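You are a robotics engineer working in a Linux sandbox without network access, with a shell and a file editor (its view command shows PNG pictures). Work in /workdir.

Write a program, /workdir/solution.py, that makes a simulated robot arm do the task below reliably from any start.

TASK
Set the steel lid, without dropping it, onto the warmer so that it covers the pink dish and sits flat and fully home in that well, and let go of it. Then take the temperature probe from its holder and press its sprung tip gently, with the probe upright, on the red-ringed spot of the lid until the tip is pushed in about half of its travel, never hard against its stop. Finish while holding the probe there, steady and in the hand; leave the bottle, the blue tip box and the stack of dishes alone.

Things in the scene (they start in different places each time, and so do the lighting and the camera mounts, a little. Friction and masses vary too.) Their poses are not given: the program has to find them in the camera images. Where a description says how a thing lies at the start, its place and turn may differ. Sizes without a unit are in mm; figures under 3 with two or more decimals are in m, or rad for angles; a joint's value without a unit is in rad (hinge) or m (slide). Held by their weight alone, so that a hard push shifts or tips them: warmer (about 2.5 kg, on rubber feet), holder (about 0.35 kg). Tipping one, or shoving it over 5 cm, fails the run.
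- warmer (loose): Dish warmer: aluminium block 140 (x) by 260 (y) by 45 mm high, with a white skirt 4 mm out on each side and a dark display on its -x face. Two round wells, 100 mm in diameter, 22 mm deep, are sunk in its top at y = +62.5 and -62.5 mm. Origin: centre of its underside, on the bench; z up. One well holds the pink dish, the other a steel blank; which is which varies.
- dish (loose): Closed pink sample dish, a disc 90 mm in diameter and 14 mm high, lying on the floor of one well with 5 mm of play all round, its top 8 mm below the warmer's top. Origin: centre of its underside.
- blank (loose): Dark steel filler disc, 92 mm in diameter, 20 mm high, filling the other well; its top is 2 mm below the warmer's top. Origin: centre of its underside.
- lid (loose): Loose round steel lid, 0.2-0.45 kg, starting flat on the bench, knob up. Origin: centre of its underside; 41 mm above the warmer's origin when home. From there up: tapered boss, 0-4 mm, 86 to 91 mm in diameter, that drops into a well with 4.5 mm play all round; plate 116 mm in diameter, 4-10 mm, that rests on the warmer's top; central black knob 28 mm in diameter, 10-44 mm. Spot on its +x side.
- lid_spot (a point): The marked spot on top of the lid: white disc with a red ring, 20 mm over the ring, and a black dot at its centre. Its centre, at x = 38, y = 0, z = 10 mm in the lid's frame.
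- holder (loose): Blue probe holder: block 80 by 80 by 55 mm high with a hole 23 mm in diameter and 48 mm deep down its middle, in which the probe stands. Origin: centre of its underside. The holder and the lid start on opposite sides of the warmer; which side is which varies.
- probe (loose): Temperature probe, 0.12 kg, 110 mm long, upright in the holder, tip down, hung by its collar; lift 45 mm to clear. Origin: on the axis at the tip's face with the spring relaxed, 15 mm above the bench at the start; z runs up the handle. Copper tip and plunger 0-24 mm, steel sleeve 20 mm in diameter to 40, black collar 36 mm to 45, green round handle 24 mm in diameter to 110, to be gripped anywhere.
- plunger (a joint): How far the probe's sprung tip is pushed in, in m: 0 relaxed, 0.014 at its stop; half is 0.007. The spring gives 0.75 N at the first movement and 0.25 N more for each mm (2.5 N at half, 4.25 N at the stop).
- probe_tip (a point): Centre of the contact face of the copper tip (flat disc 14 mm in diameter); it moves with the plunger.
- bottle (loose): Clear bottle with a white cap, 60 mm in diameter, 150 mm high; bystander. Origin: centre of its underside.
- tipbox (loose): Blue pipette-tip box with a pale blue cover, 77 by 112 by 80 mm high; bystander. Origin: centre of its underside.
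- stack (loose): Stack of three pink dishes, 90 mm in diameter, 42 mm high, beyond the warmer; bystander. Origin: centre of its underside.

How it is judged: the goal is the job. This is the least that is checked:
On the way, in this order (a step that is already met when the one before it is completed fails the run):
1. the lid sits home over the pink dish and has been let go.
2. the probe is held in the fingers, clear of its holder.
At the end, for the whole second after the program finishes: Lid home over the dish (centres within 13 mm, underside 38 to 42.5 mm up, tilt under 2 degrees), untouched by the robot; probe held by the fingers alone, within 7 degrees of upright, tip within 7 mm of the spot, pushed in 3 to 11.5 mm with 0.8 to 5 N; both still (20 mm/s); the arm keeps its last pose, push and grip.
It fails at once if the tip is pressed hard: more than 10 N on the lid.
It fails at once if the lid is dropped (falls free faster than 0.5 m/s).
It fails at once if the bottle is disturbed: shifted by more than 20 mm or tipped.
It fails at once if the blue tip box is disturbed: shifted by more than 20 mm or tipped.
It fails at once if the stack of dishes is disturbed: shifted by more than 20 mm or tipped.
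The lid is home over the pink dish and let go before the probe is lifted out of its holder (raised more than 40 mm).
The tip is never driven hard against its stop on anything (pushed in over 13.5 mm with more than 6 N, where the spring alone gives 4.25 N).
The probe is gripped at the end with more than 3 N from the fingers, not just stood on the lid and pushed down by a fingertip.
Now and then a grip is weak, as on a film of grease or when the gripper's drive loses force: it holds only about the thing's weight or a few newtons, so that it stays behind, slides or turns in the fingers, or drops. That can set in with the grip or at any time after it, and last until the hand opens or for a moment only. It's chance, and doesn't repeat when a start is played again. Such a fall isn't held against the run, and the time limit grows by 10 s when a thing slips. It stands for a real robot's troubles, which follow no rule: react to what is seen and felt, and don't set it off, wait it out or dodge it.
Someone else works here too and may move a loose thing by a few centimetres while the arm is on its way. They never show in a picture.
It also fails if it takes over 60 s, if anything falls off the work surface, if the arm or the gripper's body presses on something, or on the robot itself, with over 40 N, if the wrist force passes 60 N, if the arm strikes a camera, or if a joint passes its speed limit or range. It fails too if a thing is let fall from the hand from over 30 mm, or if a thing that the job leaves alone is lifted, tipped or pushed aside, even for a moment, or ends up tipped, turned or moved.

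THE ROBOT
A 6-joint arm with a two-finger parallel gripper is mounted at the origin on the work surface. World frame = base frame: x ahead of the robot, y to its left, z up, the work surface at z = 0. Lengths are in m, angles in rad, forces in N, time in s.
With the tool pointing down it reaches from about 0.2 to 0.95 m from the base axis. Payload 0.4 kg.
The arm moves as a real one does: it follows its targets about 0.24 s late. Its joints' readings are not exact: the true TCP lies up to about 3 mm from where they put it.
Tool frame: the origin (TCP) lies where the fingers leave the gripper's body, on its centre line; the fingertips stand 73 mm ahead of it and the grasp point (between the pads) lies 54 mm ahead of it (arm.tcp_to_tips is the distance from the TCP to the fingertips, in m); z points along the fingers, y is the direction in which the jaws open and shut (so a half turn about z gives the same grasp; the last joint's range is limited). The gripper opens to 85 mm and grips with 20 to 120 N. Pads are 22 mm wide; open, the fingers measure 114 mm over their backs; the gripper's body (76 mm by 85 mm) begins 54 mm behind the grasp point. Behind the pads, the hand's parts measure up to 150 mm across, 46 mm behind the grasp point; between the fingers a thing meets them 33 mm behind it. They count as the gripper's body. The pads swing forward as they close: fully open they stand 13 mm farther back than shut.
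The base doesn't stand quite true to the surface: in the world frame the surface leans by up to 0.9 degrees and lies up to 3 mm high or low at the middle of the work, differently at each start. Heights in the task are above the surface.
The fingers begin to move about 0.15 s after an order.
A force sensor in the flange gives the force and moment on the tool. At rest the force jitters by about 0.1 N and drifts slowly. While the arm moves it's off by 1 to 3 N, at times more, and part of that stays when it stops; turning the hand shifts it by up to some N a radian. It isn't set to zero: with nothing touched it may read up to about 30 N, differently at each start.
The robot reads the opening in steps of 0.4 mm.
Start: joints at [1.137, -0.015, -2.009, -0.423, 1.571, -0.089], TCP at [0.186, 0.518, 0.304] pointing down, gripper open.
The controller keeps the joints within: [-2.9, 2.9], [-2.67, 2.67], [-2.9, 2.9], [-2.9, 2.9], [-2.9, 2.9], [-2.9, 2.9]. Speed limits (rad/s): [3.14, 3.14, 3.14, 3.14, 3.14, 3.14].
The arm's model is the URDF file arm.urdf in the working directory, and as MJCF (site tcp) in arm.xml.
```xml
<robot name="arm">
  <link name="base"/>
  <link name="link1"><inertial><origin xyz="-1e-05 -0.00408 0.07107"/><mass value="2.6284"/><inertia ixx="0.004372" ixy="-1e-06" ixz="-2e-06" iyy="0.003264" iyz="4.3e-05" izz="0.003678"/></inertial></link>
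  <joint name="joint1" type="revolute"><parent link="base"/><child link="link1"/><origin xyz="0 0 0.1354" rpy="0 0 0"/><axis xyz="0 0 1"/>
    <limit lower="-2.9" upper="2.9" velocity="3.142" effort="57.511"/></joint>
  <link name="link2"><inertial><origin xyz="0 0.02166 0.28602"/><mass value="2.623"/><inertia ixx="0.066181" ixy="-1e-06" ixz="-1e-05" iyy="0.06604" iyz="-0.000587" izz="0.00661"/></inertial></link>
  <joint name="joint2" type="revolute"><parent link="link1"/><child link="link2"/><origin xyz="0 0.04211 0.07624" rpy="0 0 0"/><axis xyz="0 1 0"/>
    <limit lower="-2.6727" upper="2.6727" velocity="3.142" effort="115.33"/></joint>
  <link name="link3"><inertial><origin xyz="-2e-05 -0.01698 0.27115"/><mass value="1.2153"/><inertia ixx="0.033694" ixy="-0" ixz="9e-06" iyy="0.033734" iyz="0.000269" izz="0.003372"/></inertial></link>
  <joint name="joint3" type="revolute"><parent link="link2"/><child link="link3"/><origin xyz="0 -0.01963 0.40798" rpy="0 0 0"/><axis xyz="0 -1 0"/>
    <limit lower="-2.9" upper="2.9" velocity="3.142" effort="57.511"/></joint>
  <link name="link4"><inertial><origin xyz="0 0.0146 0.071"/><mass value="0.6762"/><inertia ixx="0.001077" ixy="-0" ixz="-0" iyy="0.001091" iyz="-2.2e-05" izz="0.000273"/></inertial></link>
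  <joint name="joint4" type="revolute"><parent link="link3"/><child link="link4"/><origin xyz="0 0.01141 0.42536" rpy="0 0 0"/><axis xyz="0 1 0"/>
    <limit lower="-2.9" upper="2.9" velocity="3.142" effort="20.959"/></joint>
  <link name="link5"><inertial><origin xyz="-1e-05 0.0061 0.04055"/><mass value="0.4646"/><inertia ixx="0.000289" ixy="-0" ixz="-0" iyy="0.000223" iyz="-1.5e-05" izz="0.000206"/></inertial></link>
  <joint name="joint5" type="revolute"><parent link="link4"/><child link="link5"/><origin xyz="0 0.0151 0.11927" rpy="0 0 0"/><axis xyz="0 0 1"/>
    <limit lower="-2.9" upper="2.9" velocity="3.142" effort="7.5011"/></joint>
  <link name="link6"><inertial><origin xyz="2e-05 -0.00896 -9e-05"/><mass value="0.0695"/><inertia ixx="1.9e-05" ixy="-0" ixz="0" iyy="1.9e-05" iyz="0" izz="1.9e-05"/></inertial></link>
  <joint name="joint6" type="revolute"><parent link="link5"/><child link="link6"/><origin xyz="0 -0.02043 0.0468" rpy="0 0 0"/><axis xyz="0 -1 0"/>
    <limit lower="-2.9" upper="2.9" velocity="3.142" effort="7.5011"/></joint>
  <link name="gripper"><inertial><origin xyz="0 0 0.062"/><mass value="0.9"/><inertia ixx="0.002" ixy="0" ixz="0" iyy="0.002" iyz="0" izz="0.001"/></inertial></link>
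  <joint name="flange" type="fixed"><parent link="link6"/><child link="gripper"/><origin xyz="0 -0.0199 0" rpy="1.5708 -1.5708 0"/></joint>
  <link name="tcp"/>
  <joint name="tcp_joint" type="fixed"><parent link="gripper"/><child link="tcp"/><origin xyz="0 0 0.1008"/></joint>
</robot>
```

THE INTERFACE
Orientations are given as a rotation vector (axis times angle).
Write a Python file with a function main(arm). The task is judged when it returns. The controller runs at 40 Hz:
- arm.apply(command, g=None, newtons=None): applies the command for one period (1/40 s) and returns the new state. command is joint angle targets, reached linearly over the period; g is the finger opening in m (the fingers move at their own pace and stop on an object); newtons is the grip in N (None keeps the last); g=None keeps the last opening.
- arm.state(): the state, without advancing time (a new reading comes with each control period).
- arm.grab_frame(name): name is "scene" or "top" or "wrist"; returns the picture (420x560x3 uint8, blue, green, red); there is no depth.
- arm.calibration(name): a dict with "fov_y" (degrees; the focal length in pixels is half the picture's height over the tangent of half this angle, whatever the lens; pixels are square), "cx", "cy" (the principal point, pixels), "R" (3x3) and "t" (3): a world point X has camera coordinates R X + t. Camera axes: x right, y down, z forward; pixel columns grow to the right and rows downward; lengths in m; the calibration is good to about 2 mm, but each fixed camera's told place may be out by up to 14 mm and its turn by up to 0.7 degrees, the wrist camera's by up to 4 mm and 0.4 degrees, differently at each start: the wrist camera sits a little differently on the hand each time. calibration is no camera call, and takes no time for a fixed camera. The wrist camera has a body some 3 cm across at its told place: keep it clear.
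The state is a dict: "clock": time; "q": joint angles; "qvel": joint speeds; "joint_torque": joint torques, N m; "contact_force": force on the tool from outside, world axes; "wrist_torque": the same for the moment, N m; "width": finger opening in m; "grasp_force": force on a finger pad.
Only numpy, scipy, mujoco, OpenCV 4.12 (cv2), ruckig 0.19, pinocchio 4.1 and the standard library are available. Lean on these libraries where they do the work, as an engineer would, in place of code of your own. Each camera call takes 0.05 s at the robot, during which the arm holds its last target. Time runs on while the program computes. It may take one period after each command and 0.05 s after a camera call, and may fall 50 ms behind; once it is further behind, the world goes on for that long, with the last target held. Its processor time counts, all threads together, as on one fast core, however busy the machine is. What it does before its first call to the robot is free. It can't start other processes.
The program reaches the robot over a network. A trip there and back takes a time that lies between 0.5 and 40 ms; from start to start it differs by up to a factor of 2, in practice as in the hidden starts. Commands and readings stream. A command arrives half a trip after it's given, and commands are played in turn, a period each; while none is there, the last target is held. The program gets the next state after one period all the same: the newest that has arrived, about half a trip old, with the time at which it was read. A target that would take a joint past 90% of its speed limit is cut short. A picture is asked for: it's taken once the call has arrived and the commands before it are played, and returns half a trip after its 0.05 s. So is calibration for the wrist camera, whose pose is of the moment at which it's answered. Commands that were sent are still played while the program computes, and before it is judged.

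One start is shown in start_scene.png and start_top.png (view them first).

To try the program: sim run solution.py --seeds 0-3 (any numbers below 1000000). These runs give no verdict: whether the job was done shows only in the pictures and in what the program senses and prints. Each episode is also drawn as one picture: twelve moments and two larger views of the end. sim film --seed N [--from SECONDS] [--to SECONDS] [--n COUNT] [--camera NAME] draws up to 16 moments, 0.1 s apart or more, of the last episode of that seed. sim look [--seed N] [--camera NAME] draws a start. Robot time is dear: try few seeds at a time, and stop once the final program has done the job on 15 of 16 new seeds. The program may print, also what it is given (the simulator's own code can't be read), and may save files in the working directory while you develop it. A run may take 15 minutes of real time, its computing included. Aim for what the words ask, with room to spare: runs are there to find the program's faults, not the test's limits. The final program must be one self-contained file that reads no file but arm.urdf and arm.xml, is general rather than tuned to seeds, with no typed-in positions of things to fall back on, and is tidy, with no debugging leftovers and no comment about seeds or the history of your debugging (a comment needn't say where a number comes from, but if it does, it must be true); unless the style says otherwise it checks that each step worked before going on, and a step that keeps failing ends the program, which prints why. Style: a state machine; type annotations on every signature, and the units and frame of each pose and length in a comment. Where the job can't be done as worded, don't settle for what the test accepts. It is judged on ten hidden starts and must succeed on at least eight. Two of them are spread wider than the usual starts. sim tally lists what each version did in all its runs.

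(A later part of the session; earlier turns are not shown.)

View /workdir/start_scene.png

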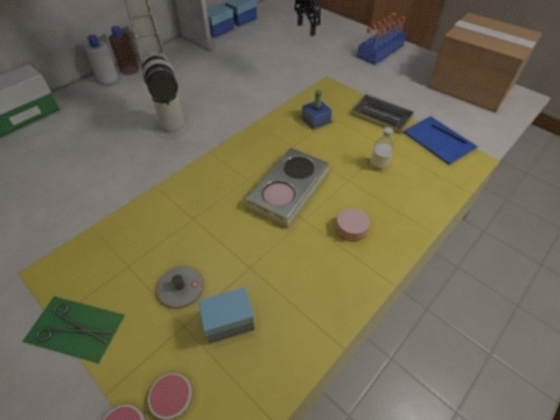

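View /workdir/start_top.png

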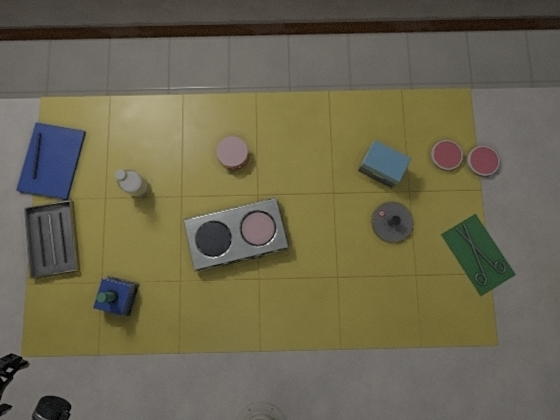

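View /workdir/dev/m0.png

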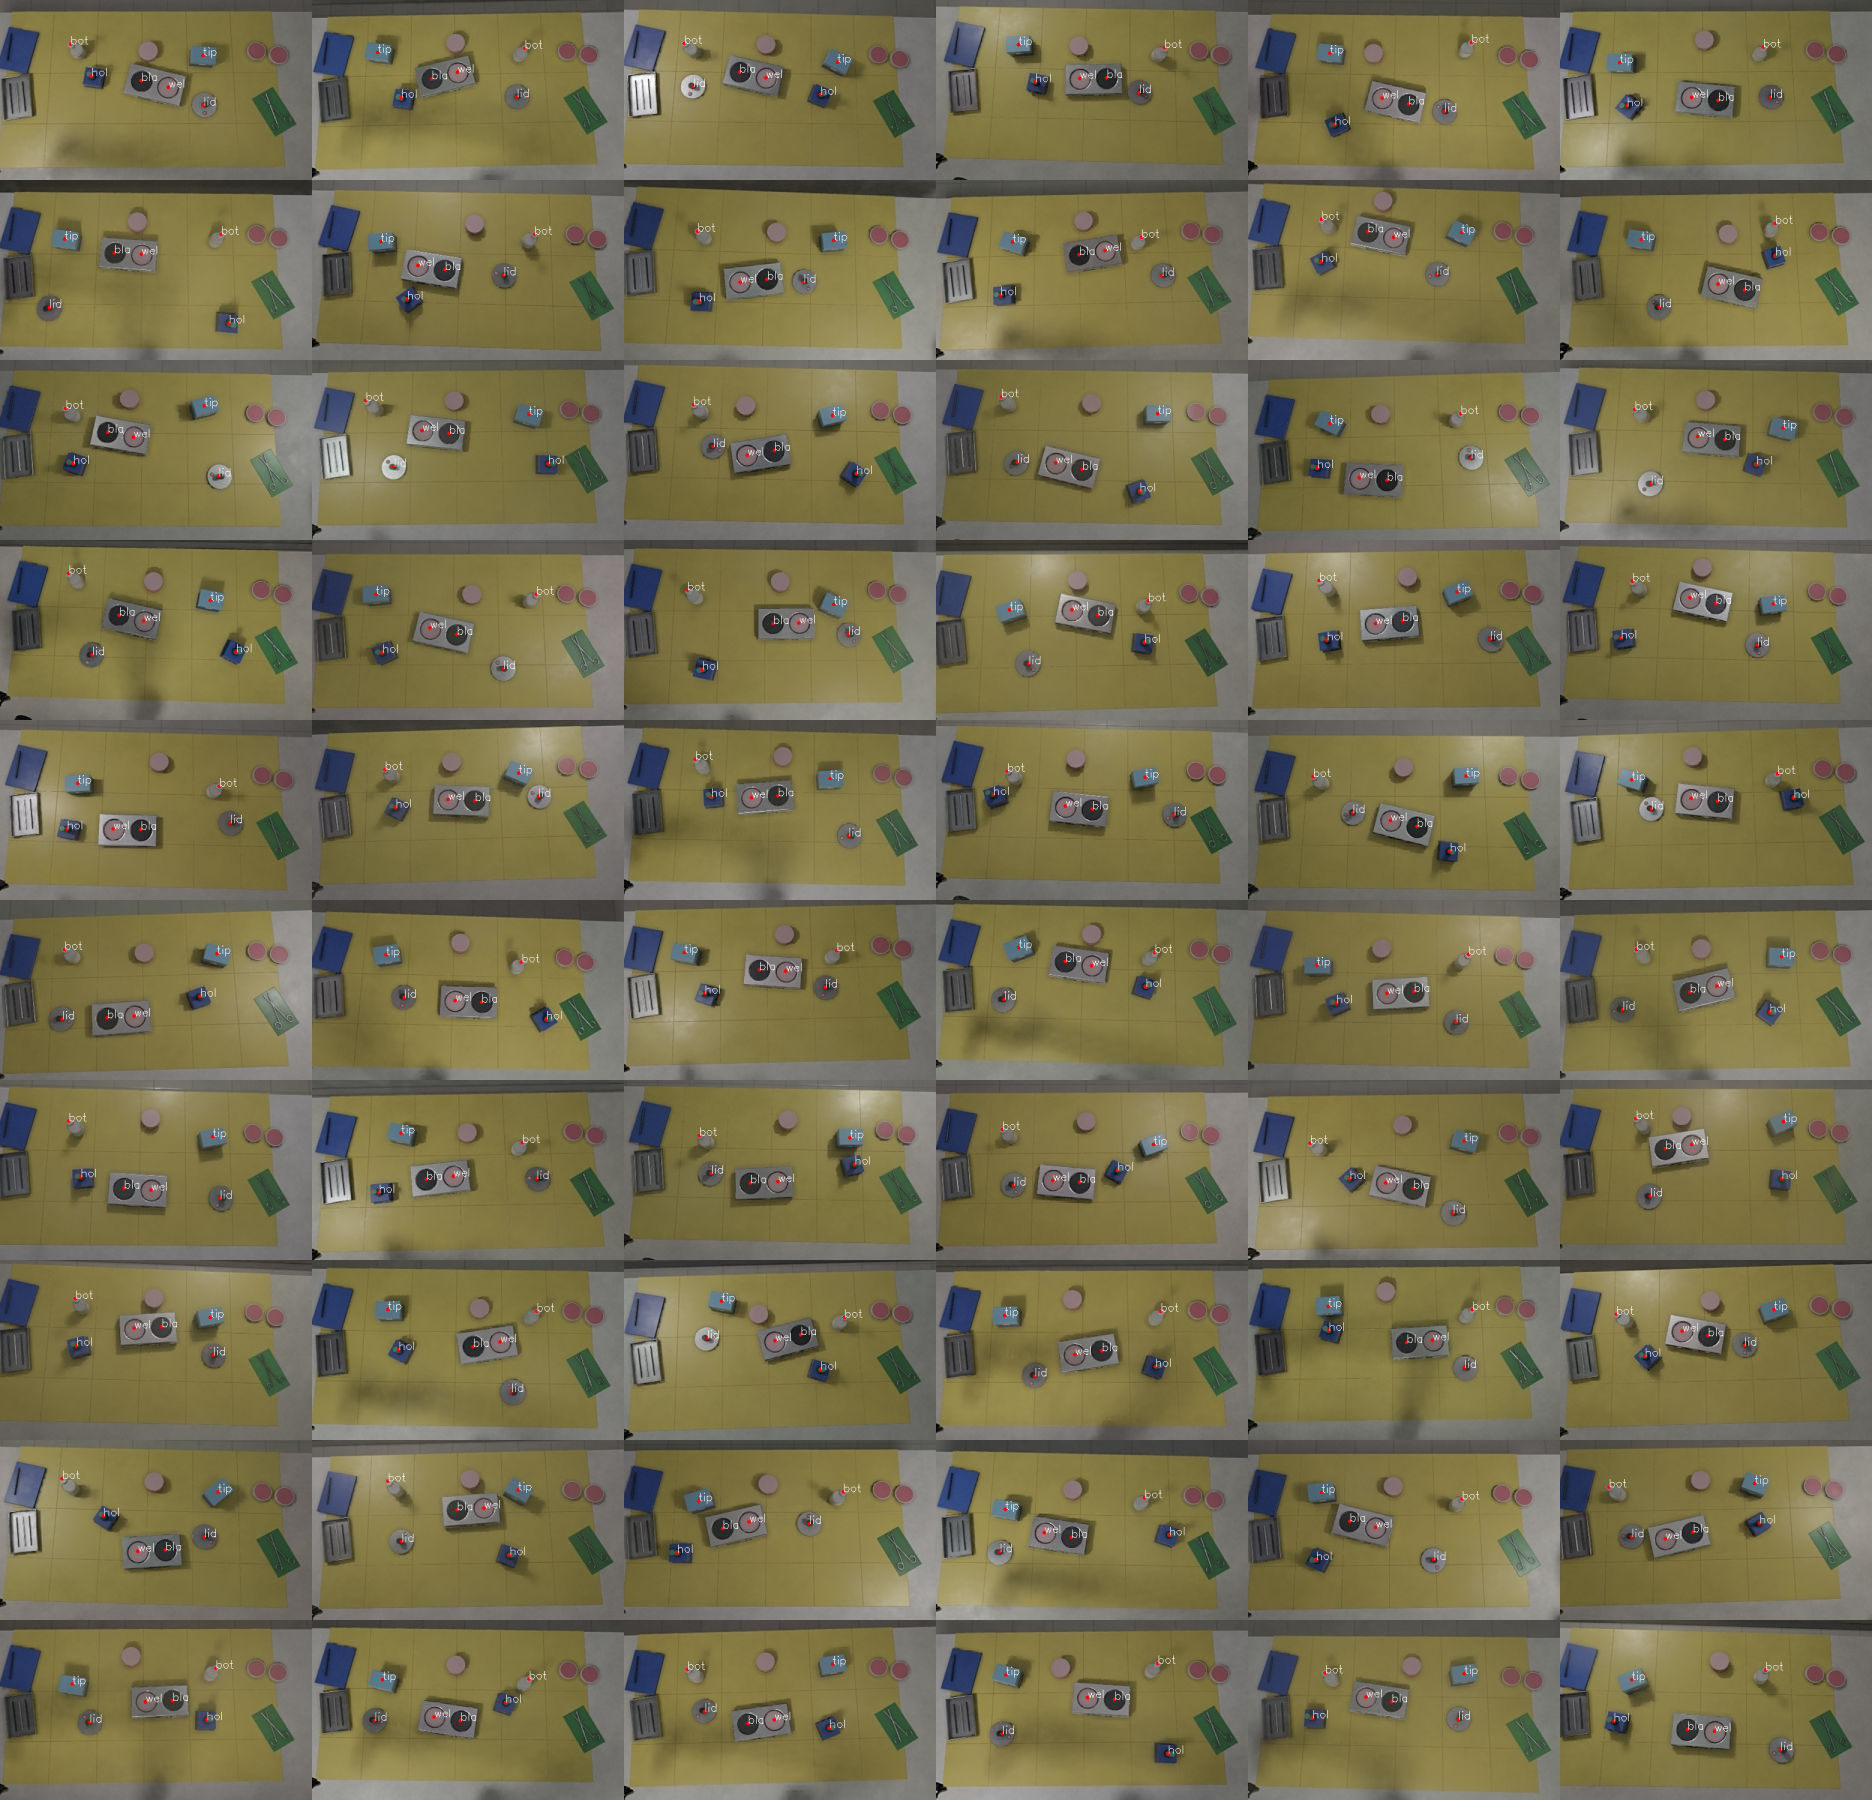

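```bash
cd /workdir; cat > dev/t3.py <<'E'
import sys,pickle,time; sys.path.insert(0,'dev')
from lib import *; from plot import fk
cv2.setNumThreads(1)
L=pickle.load(open('dev/logs/274.888.pkl','rb'))
def V(i):
    c=L['W'][i][1]; return View(L['F'][i][1],c,c['R'],c['t']), Pose(*fk(L['F'][i][2]['q']))
def T(n,f):
    t=time.time(); r=f(); NOTE(n,(r.p*1e3,r.rot[:2,2]) if isinstance(r,Pose) else None if r is None else r*1e3,'%.0fms'%((time.time()-t)*1e3)); return r
for i in (3,4): T('lid',lambda:locate_lid(V(i)[0],np.array([.59,.36,0]),.11))
for i in (12,18): T('lid',lambda:locate_lid(V(i)[0],np.array([.6,.01,0.04]),.08)); T('spot',lambda:locate_spot(V(i)[0],np.array([.6,.0,0.05]),.06))
for i in (7,8,9): v,t=V(i); T('held',lambda:locate_held_lid(v,t.p-[0,0,.09]))
v,t=V(8); r=T('dish',lambda:seek_dish(Plan(v,np.array([.61,.01,0]),(.12,.12),.0015))); T('rim',lambda:locate_rim(v,r,.3))
for i in (8,9,12): T('blank',lambda:locate_blank(V(i)[0],np.array([.64,.13,.045])))
for i in (13,14,15,16):
    v,t=V(i); h=T('holder',lambda:locate_holder(v,np.array([.54,-.24,.055]))); p=T('probe',lambda:locate_probe(v,Pose(h-[0,0,.04],np.eye(3)),.087,False))
ih=t.inverse()@p
for i in (17,18,19,22,25):
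    v,t=V(i); e=t@ih; p=locate_probe(v,e,.09,True); NOTE((p.p-e.p)*1e3,p.rot[:2,2]); T('spot',lambda:locate_spot(v,np.array([.566,.011,0.05]),.004))
e=e.shifted(np.array([0,0,.02])); T('x',lambda:locate_probe(v,e,.07,True)); print(e.p)
E
python dev/t3.py
```

```text
            lid (array([574.406, 340.044,   0.61 ]), array([ 0.005, -0.001])) 32ms 0.5 f0.98 f0.22
            lid (array([573.82 , 341.367,   1.475]), array([ 0.003, -0.001])) 17ms 0.43 f0.92 f0.11
            lid (array([603.264,  -0.163,  36.444]), array([ 0.002, -0.002])) 36ms 0.5 f0.19 f0.61 f0.36 f0.38 f0.30
            spot [566.893  11.386  50.   ] 10ms 0.91 f1.00
            lid (array([603.728,   0.447,  37.921]), array([0.002, 0.002])) 34ms 0.48 f0.22 f0.66 f0.33 f0.38 f0.31
            spot [567.17   11.629  50.   ] 8ms 0.93 f1.00
            held [574.076 338.896  70.385] 2ms f0.86
            held [518.567   0.307 110.706] 2ms f0.73
            held [601.402  -0.026  60.016] 7ms f0.58 f0.55 f0.50 f0.42
            dish [599.5  -0.5  45. ] 6ms 0.73
            rim [601.139  -1.9    44.774] 2ms f0.83
            blank [626.413 120.442  46.682] 11ms 0.45 f0.68
            blank [626.684 121.776  46.817] 11ms 0.62 f0.79
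            blank [626.65  122.25   46.609] 10ms 0.92 f0.94
            holder [ 526.358 -256.102   51.311] 10ms 0.83 f0.89
            probe (array([ 525.782, -255.543,   11.274]), array([-0.024, -0.009])) 2ms f0.52
            holder [ 524.2   -255.054   50.415] 10ms 0.77 f0.70
            probe (array([ 523.515, -254.889,   10.4  ]), array([ 0.011, -0.022])) 2ms f0.81
            holder [ 523.898 -255.355   50.882] 9ms 0.76 f0.68
            probe (array([ 522.697, -256.056,   10.885]), array([ 0.018, -0.005])) 2ms f0.77
            holder [ 523.925 -255.341   51.083] 10ms 0.64 f0.68
            probe (array([ 522.899, -256.684,   11.068]), array([ 0.019, -0.01 ])) 2ms f0.90
            [-0.098  0.164 -0.063] [ 0.021 -0.014] f0.90
            spot None 1ms 0.0
            [-0.185  0.275 -0.104] [ 0.02  -0.015] f0.85
            spot [567.17   11.629  50.   ] 2ms 0.93 f1.00
            [-0.174  0.028 -0.255] [ 0.021 -0.01 ] f0.85
            spot [566.631  10.968  50.   ] 2ms 0.33 f0.69
            [-0.28   0.112 -0.238] [ 0.022 -0.012] f0.92
            spot [566.423  11.248  50.   ] 2ms 0.28 f0.75
            [-0.289  0.226 -0.203] [ 0.022 -0.013] f0.88
            spot [566.497  11.137  50.   ] 2ms 0.46 f0.50
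            x (array([562.452,  12.046,  41.109]), array([ 0.018, -0.013])) 6ms f0.92
[0.563 0.012 0.062]
```

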